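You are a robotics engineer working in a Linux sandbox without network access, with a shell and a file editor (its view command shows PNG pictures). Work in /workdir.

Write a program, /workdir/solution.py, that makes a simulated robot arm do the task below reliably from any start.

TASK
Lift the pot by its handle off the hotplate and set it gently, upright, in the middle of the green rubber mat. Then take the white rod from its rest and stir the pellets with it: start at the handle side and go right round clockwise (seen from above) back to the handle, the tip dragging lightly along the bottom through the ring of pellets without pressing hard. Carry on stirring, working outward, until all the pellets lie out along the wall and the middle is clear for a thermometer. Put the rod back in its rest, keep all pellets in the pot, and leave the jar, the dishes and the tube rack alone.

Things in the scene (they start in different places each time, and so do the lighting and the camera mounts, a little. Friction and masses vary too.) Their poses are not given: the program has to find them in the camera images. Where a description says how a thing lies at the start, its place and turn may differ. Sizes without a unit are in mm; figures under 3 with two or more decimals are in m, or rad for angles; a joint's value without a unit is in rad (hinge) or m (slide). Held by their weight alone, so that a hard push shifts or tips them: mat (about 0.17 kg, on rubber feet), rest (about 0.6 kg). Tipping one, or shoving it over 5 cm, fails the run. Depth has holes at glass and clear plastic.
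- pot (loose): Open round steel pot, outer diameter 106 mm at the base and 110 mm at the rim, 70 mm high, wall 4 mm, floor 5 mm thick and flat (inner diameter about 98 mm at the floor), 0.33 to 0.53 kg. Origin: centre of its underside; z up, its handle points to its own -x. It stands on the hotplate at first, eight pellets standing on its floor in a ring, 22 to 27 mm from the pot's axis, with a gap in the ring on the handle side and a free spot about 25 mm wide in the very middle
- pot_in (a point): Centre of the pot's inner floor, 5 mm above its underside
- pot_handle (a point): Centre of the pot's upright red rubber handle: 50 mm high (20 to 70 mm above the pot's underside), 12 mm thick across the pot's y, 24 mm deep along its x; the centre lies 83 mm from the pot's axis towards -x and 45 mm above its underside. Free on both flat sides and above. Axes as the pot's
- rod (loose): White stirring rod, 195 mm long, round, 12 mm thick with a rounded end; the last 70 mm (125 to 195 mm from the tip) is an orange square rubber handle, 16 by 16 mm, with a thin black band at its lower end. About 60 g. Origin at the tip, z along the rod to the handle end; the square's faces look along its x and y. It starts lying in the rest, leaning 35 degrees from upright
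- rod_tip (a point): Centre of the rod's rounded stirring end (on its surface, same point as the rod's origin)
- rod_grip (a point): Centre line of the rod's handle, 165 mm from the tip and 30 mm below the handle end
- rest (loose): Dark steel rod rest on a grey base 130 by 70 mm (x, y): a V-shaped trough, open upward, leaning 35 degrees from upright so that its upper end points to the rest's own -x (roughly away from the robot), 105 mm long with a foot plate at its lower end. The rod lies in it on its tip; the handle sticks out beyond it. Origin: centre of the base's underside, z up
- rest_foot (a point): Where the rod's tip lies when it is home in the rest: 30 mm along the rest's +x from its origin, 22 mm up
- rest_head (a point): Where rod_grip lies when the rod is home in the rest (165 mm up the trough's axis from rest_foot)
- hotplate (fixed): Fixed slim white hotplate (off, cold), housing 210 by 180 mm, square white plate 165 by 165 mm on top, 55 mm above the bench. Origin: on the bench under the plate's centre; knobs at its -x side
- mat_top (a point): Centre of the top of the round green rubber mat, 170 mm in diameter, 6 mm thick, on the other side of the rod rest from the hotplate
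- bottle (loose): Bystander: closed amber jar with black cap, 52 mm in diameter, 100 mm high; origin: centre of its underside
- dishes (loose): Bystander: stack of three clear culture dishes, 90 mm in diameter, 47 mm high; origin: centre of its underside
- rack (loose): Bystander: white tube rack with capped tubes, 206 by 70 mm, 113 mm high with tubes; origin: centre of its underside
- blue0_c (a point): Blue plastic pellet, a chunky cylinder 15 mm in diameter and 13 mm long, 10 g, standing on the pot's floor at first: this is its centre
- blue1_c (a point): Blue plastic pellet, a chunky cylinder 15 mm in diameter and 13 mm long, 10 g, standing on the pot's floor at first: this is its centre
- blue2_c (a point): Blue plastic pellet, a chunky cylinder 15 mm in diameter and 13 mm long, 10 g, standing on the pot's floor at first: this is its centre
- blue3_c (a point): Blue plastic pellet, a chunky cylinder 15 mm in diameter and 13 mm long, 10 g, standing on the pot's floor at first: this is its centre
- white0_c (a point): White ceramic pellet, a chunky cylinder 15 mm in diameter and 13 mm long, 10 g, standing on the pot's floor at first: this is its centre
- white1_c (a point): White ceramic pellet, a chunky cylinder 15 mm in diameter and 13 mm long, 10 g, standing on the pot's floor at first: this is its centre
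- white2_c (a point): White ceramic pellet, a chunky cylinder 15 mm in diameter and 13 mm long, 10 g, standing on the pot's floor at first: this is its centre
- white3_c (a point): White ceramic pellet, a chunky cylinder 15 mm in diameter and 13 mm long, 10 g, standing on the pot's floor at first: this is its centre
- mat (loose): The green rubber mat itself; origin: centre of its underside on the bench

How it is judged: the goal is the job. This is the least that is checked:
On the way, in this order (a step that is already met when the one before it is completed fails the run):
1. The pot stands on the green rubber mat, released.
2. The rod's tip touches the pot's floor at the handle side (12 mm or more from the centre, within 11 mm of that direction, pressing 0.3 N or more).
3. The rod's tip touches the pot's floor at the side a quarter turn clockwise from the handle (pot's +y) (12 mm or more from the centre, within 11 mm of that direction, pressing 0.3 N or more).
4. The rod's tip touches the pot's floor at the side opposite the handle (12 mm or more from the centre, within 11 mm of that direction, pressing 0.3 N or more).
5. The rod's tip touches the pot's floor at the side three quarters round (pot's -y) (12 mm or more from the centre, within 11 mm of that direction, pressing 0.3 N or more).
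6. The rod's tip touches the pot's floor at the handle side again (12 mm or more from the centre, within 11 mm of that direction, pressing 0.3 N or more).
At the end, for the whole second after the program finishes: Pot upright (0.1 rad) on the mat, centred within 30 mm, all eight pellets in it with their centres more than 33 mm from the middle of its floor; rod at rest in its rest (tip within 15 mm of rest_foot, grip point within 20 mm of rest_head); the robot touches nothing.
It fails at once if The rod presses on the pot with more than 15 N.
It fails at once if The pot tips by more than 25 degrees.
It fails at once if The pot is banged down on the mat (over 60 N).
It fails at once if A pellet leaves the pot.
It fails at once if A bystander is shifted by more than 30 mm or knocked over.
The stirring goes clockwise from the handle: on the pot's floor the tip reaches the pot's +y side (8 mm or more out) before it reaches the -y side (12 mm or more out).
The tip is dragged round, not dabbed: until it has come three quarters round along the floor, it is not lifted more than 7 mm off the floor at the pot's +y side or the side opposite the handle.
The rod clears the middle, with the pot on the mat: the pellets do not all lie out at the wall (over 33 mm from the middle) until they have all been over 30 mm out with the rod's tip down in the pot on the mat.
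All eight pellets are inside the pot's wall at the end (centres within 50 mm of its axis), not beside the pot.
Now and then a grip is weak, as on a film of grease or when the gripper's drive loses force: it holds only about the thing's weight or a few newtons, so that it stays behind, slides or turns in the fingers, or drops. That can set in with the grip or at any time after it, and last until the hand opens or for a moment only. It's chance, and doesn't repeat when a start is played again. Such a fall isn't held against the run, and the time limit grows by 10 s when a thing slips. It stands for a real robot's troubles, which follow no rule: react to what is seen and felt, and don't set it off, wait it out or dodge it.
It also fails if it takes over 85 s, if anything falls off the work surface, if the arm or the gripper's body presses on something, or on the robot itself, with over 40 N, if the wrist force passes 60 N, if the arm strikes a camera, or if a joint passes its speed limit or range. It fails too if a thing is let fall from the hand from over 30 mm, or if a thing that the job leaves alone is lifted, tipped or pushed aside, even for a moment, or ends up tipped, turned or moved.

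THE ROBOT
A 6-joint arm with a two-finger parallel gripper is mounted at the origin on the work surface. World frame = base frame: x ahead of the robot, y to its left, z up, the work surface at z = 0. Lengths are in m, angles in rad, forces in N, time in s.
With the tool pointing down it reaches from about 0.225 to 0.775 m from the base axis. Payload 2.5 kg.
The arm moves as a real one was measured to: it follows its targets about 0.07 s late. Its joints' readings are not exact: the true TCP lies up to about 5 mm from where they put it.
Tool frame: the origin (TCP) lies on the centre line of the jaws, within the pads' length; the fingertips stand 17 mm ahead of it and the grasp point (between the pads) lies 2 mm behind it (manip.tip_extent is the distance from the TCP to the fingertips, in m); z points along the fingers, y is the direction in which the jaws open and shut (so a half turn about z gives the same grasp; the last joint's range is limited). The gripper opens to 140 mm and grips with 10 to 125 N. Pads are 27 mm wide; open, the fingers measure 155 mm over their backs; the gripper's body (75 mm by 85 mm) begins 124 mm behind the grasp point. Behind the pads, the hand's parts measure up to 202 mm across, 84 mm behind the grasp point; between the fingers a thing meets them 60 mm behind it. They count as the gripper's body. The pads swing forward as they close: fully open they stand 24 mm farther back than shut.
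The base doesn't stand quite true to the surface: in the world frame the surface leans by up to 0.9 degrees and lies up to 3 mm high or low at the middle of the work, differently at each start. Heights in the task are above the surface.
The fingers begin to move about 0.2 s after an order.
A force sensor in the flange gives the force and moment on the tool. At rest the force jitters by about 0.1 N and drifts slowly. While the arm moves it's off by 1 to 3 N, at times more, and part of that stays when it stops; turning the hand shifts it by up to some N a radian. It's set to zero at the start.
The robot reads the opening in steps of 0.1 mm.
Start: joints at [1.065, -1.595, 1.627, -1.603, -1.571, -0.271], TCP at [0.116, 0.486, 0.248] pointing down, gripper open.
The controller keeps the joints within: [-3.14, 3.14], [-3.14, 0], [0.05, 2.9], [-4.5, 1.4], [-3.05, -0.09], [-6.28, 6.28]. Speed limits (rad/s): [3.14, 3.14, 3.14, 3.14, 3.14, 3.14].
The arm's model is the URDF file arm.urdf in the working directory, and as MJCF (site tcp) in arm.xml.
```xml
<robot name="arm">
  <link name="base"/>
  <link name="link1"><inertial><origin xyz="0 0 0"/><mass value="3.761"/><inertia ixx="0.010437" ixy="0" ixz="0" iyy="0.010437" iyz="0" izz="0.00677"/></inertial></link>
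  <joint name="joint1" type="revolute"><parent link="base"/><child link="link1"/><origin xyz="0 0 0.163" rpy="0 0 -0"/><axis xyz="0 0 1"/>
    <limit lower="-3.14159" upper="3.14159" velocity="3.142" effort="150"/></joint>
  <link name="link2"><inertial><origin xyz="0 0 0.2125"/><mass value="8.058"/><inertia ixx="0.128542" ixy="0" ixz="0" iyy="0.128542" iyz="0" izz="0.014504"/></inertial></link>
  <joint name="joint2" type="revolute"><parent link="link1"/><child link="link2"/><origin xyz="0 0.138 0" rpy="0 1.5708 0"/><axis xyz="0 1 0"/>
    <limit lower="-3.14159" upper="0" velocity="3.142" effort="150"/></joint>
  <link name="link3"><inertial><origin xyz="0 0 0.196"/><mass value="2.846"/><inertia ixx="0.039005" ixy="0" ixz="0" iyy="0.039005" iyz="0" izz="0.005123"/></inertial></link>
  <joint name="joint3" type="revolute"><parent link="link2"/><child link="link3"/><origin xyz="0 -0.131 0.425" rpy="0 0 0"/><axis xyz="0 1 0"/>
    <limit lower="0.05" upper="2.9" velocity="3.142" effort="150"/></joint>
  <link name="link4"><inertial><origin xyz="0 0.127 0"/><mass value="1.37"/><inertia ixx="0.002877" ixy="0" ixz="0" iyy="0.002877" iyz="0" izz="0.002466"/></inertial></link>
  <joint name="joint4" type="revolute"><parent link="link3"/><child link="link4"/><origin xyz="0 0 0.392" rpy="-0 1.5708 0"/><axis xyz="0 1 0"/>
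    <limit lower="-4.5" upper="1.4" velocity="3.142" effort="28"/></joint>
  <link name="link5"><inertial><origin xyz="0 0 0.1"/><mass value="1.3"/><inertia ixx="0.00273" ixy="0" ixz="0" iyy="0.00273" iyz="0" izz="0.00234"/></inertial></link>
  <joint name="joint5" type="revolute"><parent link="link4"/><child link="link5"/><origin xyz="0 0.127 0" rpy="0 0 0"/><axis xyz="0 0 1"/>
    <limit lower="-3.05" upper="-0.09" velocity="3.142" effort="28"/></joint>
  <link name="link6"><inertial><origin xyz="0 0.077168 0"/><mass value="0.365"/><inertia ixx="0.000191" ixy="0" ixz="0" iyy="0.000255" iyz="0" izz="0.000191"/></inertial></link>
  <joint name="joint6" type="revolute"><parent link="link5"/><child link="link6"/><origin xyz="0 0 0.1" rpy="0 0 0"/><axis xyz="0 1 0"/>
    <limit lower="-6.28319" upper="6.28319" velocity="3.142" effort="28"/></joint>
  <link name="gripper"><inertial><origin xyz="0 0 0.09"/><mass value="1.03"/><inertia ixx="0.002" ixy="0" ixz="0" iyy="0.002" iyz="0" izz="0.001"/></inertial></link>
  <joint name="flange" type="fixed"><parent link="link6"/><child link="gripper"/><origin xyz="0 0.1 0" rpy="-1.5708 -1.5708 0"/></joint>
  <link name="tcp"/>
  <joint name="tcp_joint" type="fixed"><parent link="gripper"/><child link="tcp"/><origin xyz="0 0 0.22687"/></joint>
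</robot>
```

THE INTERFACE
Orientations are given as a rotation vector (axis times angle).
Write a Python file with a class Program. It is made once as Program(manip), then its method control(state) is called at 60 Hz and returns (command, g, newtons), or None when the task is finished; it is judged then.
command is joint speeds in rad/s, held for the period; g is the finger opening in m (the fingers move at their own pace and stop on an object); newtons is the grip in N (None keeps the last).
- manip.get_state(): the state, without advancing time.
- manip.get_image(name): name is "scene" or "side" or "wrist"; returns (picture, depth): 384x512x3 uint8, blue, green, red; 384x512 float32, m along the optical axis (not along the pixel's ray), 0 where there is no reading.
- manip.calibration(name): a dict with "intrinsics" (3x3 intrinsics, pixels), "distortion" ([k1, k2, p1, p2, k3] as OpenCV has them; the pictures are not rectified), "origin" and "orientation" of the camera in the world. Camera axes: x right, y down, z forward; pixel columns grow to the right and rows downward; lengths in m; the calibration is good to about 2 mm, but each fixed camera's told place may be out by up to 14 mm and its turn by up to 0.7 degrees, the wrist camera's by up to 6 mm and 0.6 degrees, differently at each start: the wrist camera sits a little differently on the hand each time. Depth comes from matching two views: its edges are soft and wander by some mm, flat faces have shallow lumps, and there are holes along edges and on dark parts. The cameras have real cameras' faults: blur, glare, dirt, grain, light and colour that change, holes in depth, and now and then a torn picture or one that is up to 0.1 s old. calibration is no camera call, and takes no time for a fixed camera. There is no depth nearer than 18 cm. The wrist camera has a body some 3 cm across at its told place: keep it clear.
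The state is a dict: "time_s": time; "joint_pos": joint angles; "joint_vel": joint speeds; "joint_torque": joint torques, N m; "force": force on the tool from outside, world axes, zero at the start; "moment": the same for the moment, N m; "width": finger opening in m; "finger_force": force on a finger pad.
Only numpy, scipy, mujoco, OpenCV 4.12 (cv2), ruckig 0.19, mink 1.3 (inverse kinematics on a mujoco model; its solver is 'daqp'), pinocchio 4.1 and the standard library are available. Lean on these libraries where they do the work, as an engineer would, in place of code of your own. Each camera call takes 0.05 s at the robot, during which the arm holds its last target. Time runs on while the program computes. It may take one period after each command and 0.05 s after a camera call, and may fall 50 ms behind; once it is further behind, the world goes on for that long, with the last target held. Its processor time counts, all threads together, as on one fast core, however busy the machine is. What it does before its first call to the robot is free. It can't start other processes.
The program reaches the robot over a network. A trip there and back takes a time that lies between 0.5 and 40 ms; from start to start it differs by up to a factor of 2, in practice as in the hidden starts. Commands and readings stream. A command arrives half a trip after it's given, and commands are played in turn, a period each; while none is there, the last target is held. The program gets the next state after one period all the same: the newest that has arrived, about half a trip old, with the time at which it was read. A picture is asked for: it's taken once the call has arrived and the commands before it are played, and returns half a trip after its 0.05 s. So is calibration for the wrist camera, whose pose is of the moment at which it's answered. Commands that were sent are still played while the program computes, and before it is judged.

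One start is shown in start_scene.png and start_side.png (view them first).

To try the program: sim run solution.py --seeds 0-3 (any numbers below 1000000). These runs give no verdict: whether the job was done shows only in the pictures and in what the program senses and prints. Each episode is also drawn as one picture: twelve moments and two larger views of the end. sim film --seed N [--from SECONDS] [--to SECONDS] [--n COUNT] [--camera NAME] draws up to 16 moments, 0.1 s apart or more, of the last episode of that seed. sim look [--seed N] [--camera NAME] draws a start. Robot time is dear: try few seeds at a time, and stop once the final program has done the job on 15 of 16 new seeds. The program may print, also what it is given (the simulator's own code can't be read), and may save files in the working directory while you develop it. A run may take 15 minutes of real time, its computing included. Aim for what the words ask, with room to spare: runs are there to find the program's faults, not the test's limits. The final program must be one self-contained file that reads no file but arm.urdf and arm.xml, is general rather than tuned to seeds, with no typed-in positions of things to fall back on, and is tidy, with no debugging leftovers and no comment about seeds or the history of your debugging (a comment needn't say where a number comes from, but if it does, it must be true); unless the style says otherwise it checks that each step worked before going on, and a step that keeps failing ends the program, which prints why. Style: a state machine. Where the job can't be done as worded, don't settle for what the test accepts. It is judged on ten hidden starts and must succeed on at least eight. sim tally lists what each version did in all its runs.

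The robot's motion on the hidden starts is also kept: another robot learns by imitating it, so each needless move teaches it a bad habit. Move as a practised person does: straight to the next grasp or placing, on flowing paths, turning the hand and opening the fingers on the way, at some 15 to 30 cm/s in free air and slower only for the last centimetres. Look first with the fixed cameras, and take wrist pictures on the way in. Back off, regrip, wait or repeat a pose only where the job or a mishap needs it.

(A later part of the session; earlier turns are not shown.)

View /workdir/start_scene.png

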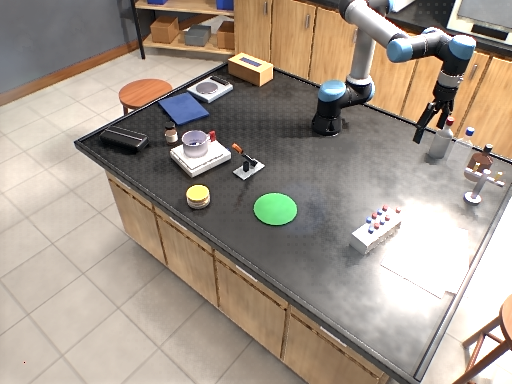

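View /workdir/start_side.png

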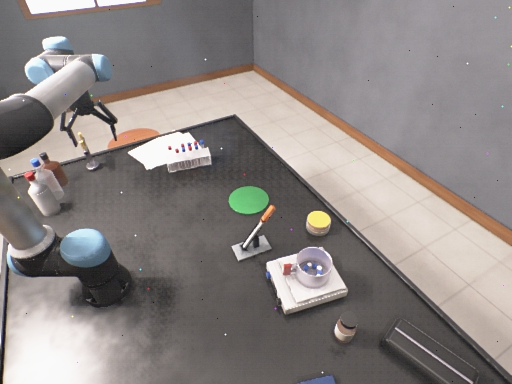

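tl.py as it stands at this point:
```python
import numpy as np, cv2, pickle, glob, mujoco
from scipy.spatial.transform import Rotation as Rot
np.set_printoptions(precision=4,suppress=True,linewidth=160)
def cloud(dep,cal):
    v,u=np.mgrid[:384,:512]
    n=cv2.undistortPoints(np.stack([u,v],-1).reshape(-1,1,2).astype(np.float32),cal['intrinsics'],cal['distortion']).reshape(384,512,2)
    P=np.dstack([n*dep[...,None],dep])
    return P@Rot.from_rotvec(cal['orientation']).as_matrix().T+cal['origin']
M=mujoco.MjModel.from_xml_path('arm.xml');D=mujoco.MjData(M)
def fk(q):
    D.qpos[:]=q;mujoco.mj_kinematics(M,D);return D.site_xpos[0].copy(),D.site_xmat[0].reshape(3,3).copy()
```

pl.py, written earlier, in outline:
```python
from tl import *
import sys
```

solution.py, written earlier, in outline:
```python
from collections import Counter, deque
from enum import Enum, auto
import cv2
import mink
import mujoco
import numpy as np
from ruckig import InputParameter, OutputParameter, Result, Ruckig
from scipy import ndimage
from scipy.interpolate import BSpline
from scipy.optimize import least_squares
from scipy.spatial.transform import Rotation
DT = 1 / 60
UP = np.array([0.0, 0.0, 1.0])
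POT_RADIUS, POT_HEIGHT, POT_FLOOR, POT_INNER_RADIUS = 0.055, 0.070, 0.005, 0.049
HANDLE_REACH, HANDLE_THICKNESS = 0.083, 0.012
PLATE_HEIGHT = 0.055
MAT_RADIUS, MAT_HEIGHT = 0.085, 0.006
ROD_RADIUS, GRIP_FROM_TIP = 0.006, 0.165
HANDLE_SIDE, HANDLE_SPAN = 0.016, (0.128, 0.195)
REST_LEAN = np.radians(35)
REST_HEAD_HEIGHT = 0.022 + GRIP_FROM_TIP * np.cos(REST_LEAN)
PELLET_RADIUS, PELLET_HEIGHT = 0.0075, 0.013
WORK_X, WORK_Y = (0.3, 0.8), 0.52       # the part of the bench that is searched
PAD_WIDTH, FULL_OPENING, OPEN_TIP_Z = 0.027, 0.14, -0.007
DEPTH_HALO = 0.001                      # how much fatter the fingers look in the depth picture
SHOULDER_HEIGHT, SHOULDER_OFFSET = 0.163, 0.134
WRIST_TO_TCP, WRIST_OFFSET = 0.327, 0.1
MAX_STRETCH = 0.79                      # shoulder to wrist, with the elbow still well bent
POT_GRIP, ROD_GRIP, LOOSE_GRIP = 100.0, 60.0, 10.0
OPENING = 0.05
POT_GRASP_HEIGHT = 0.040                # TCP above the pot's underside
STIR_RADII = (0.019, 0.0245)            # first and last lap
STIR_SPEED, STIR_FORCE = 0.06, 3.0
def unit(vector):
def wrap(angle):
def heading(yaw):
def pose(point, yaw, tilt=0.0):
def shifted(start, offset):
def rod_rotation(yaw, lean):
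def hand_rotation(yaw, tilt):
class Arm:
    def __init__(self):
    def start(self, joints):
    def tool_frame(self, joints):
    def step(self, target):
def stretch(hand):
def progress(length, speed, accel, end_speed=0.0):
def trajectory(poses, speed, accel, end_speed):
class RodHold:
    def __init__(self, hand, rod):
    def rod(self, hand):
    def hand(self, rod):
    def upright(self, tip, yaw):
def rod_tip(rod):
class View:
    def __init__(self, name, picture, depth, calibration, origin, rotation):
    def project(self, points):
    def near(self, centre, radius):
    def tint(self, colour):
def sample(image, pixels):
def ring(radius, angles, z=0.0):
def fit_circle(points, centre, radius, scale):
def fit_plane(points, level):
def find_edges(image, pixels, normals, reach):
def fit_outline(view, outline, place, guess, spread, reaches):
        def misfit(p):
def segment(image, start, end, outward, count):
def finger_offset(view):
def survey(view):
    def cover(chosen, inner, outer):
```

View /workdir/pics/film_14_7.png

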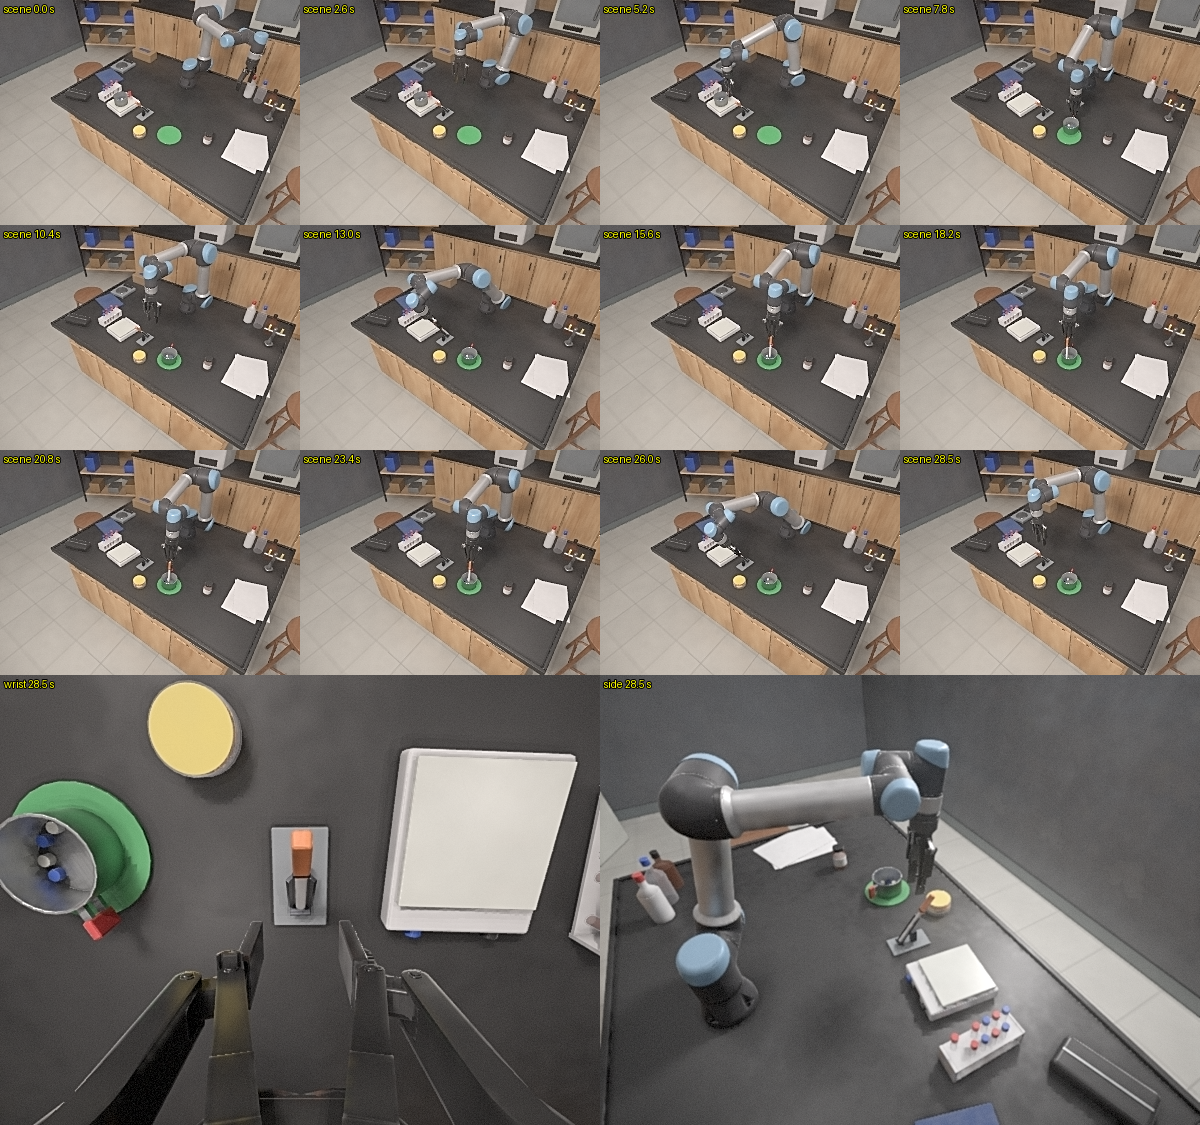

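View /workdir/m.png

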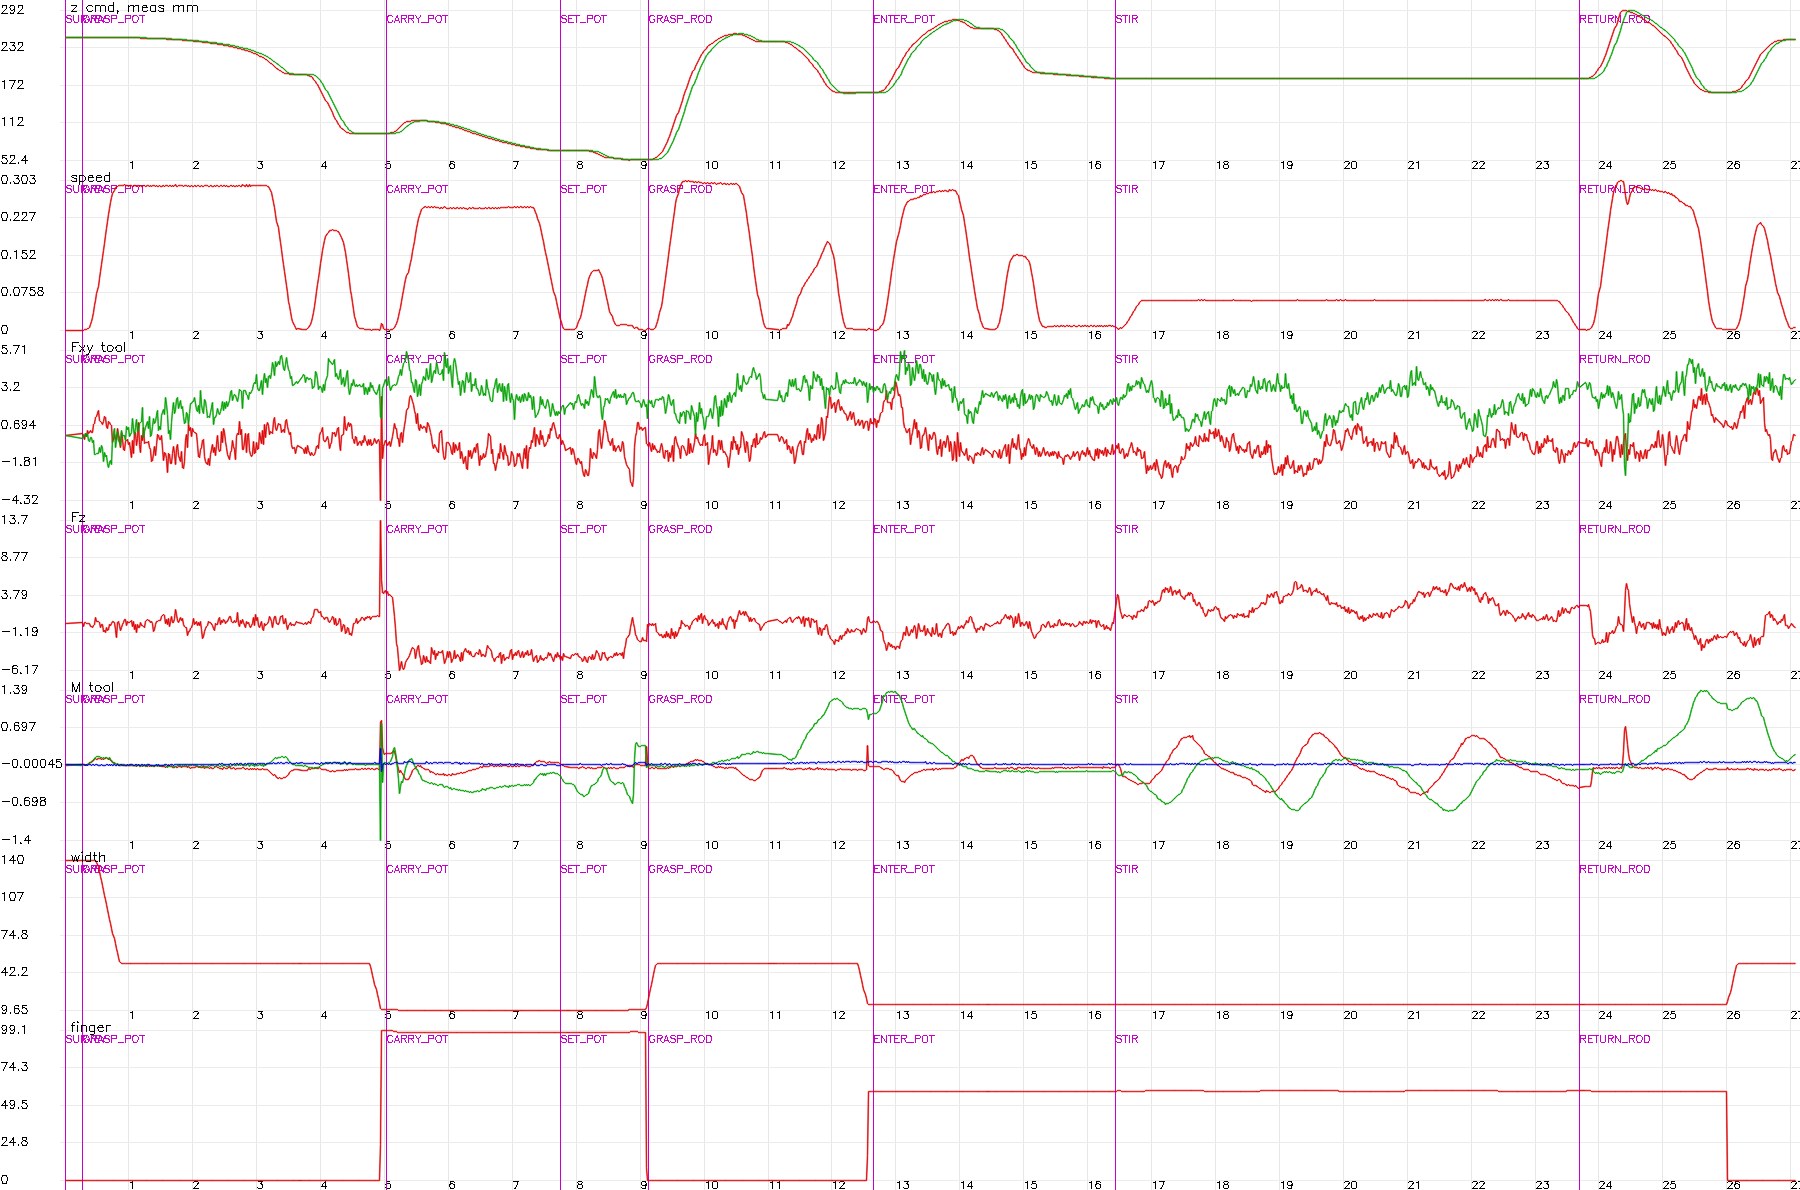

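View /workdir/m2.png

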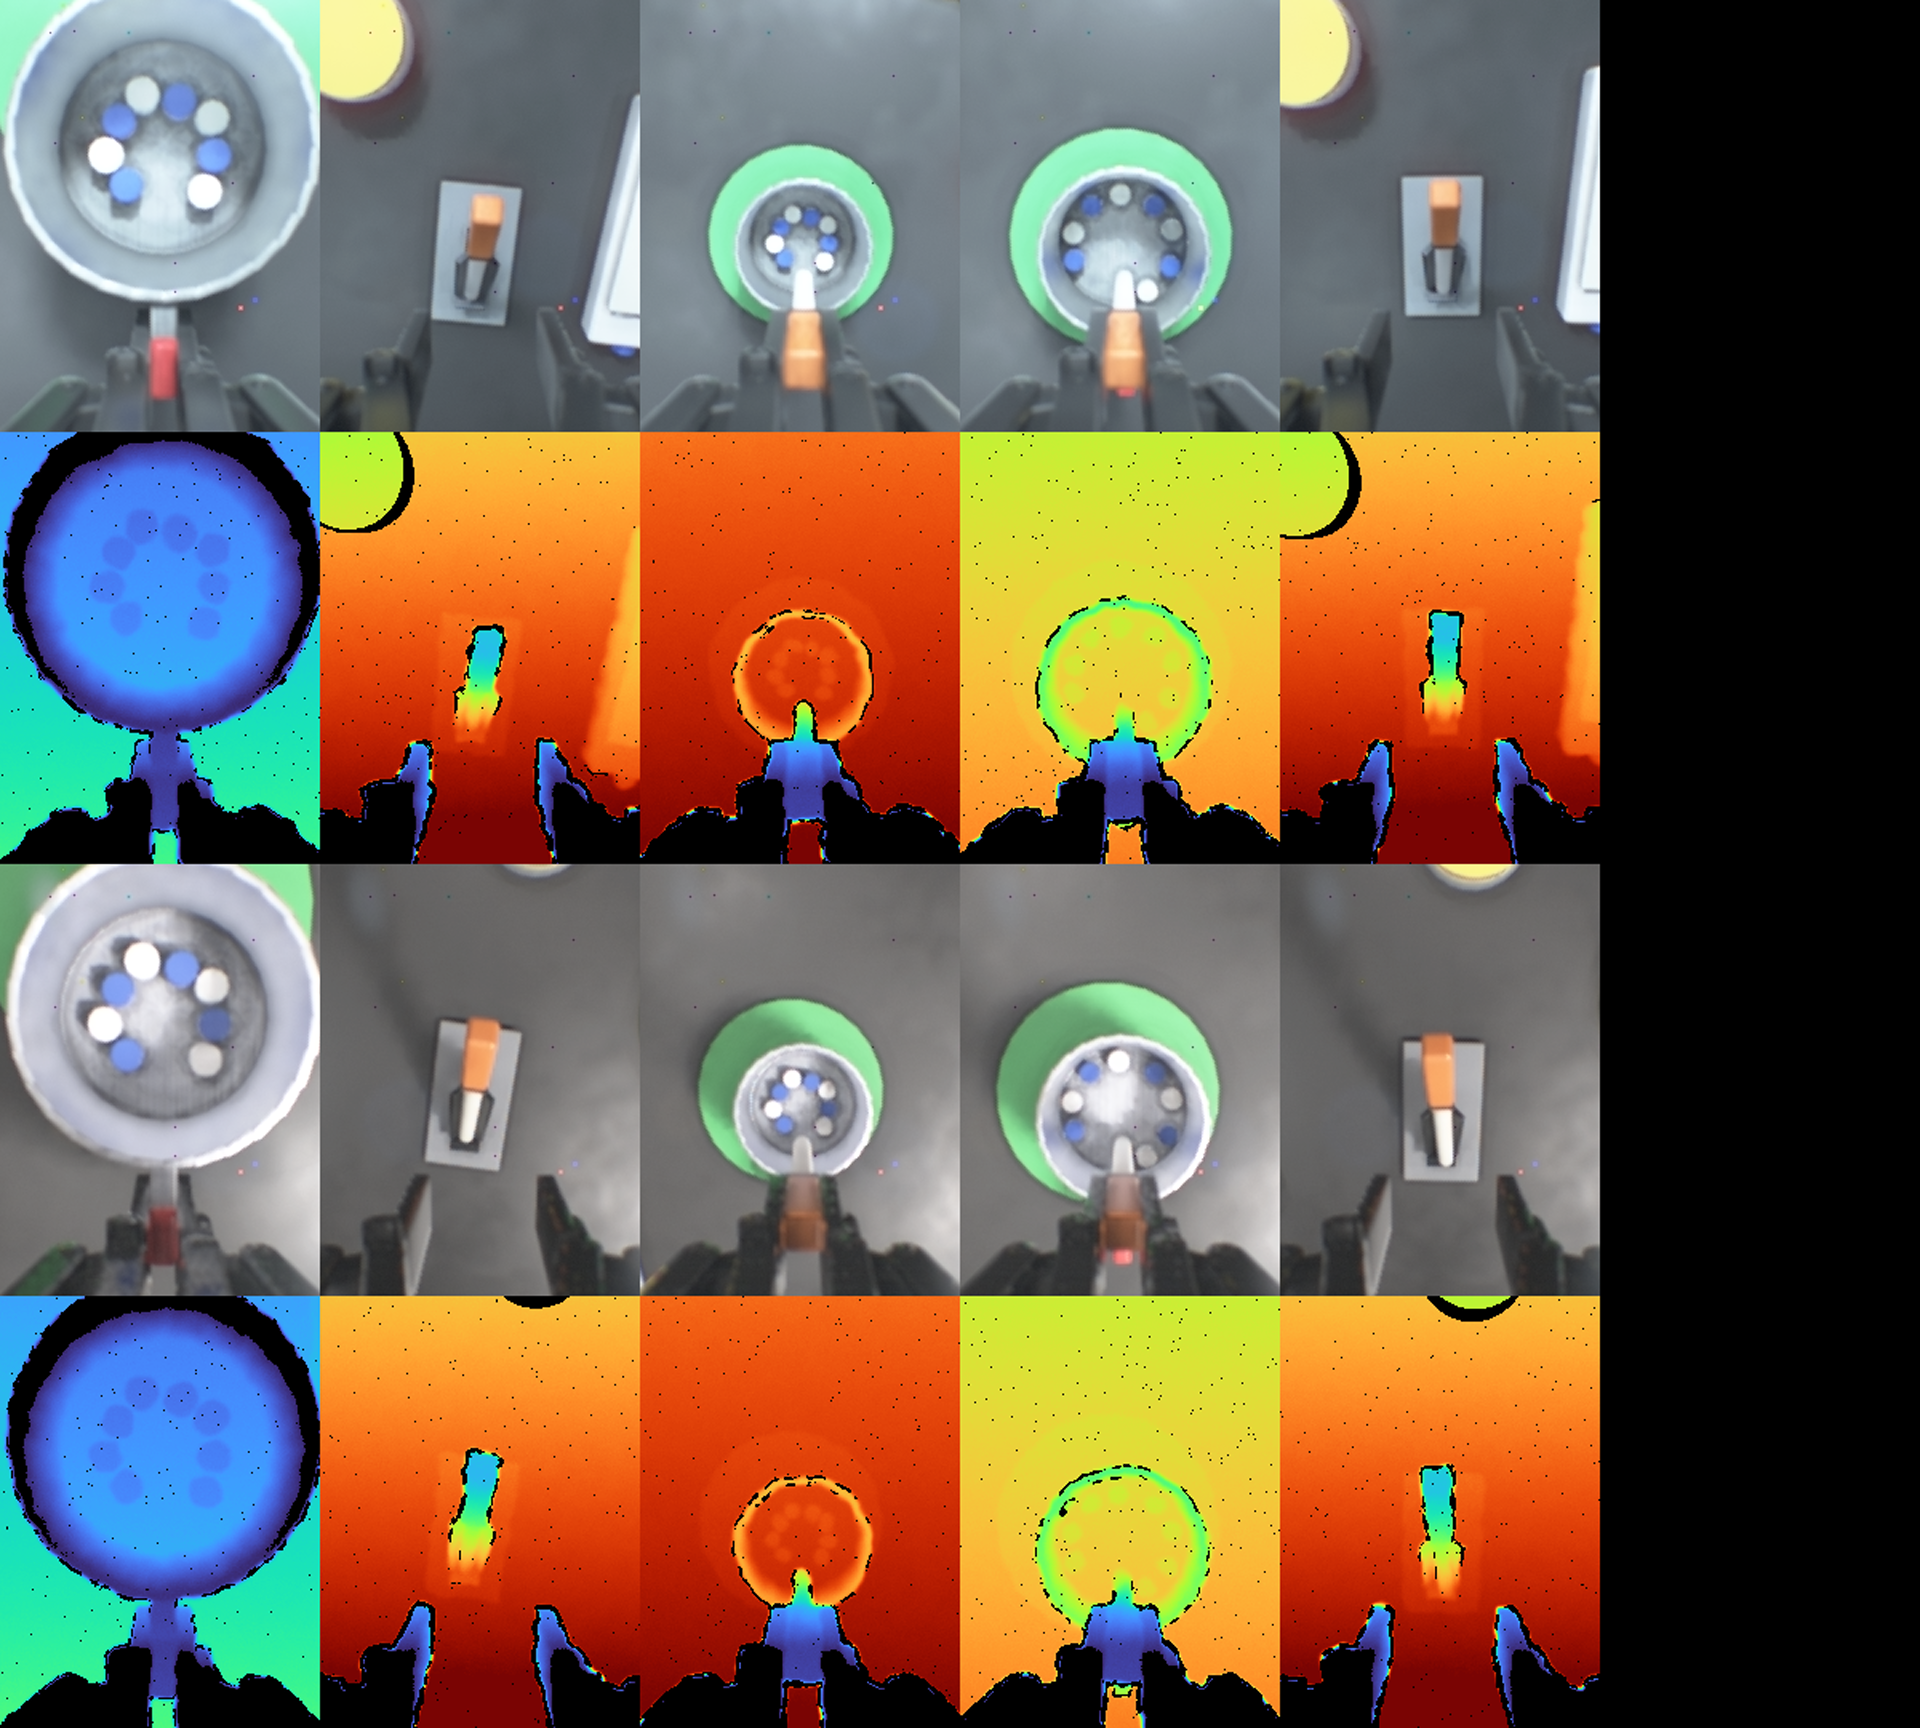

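```bash
cd /workdir; cat > ld.py <<'E'
from tl import fk,pickle,glob
import sys,time
from solution import *
np.set_printoptions(precision=4,suppress=True,linewidth=200)
def views(d):
    for e in d['img']:
        V=pickle.loads(e['vars'])
        if e['name']!='wrist' or V.get('mount') is None: continue
        p,R=fk(e['state']['joint_pos'])
        if V.get('hold'):
            h=RodHold.__new__(RodHold);h.__dict__=V['hold'];V['hold']=h
        V['hand']=pose(p,np.arctan2(-R[0,1]*-1,-R[1,1]) if 0 else np.arctan2(R[0,1],-R[1,1]),np.arcsin(-R[2,0]))
        yield e['step'],View('wrist',*e['pic'],V['lens'],p+R@V['mount'][0],R@V['mount'][1]),V,e
def tile(v,e,pts,c,half=60,z=4,col=(0,0,255)):
    u=v.project(c).round().astype(int);im=cv2.getRectSubPix(e['pic'][0],(2*half+1,2*half+1),tuple(map(float,u)));im=cv2.resize(im,None,fx=z,fy=z,interpolation=cv2.INTER_CUBIC)
    for p in v.project(np.array(pts)): cv2.circle(im,tuple(((p-u+half+.5)*z-.5).round().astype(int)),1,col,-1)
    return im
E
cat > a7.py <<'E'
from ld import *
from pl import plot
T=[]
for f in sorted(glob.glob('data/r_*')):
    d=pickle.load(open(f,'rb'))
    for step,v,V,e in views(d):
        if step in('ENTER_POT','STIR'):
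            r=V['hold'].rod(V['hand']);a=np.linspace(0,6.28,16);R=rod_rotation(*r[3:])
            pts=np.r_[ring(.006,a,.006-.165)@R.T+r[:3],ring(.055,np.linspace(0,6.28,40),.07)+V['pot'],np.array([[.008,y,z-.165] for y in(-.008,.008) for z in(.125,.195)])@R.T+r[:3]]
            T.append(tile(v,e,pts,rod_tip(r),75,3))
    L=[l for l in d['log'] if l[2]=='STIR'];P=np.array([fk(l[0]['joint_pos'])[0] for l in L]);C=np.array([l[1][:3] for l in L]);F=np.array([l[0]['force'] for l in L]);t=np.array([l[0]['time_s'] for l in L])
    for Z in(P[20:,2],C[15:-5,2]):
        A=np.c_[P[20:,:2]-P[:,:2].mean(0),Z-Z.mean(),np.ones(len(Z))];c=np.linalg.lstsq(A,F[20:,2],rcond=None)[0];print(c,np.std(A@c-F[20:,2]))
    L=[l for l in d['log'] if t[0]-.5<l[0]['time_s']<t[-1]+.5];t=np.array([l[0]['time_s'] for l in L])
    cv2.imwrite('m.png',plot([('z',[[l[1][2]*1e3,fk(l[0]['joint_pos'])[0][2]*1e3] for l in L[15:-30]]),('F',[l[0]['force'][2] for l in L[15:-30]]),('M',[l[0]['moment'] for l in L[15:-30]])],t[15:-30]))
cv2.imwrite('m.png',np.vstack([cv2.imread('m.png'),cv2.resize(np.hstack(T),(1800,450))]))
E
python a7.py
```

View /workdir/m.png

```text
[   25.7025   101.8675 -3048.5684     2.5347] 0.49124534430712874
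[   47.248     81.5006 -5077.9544     2.5204] 0.4164460246269845
[  -21.5047   -14.3208 -5112.4142     1.8604] 0.5769243470304185
[   -1.5746    -1.8164 -5762.0411     1.8497] 0.4411972236758654
```

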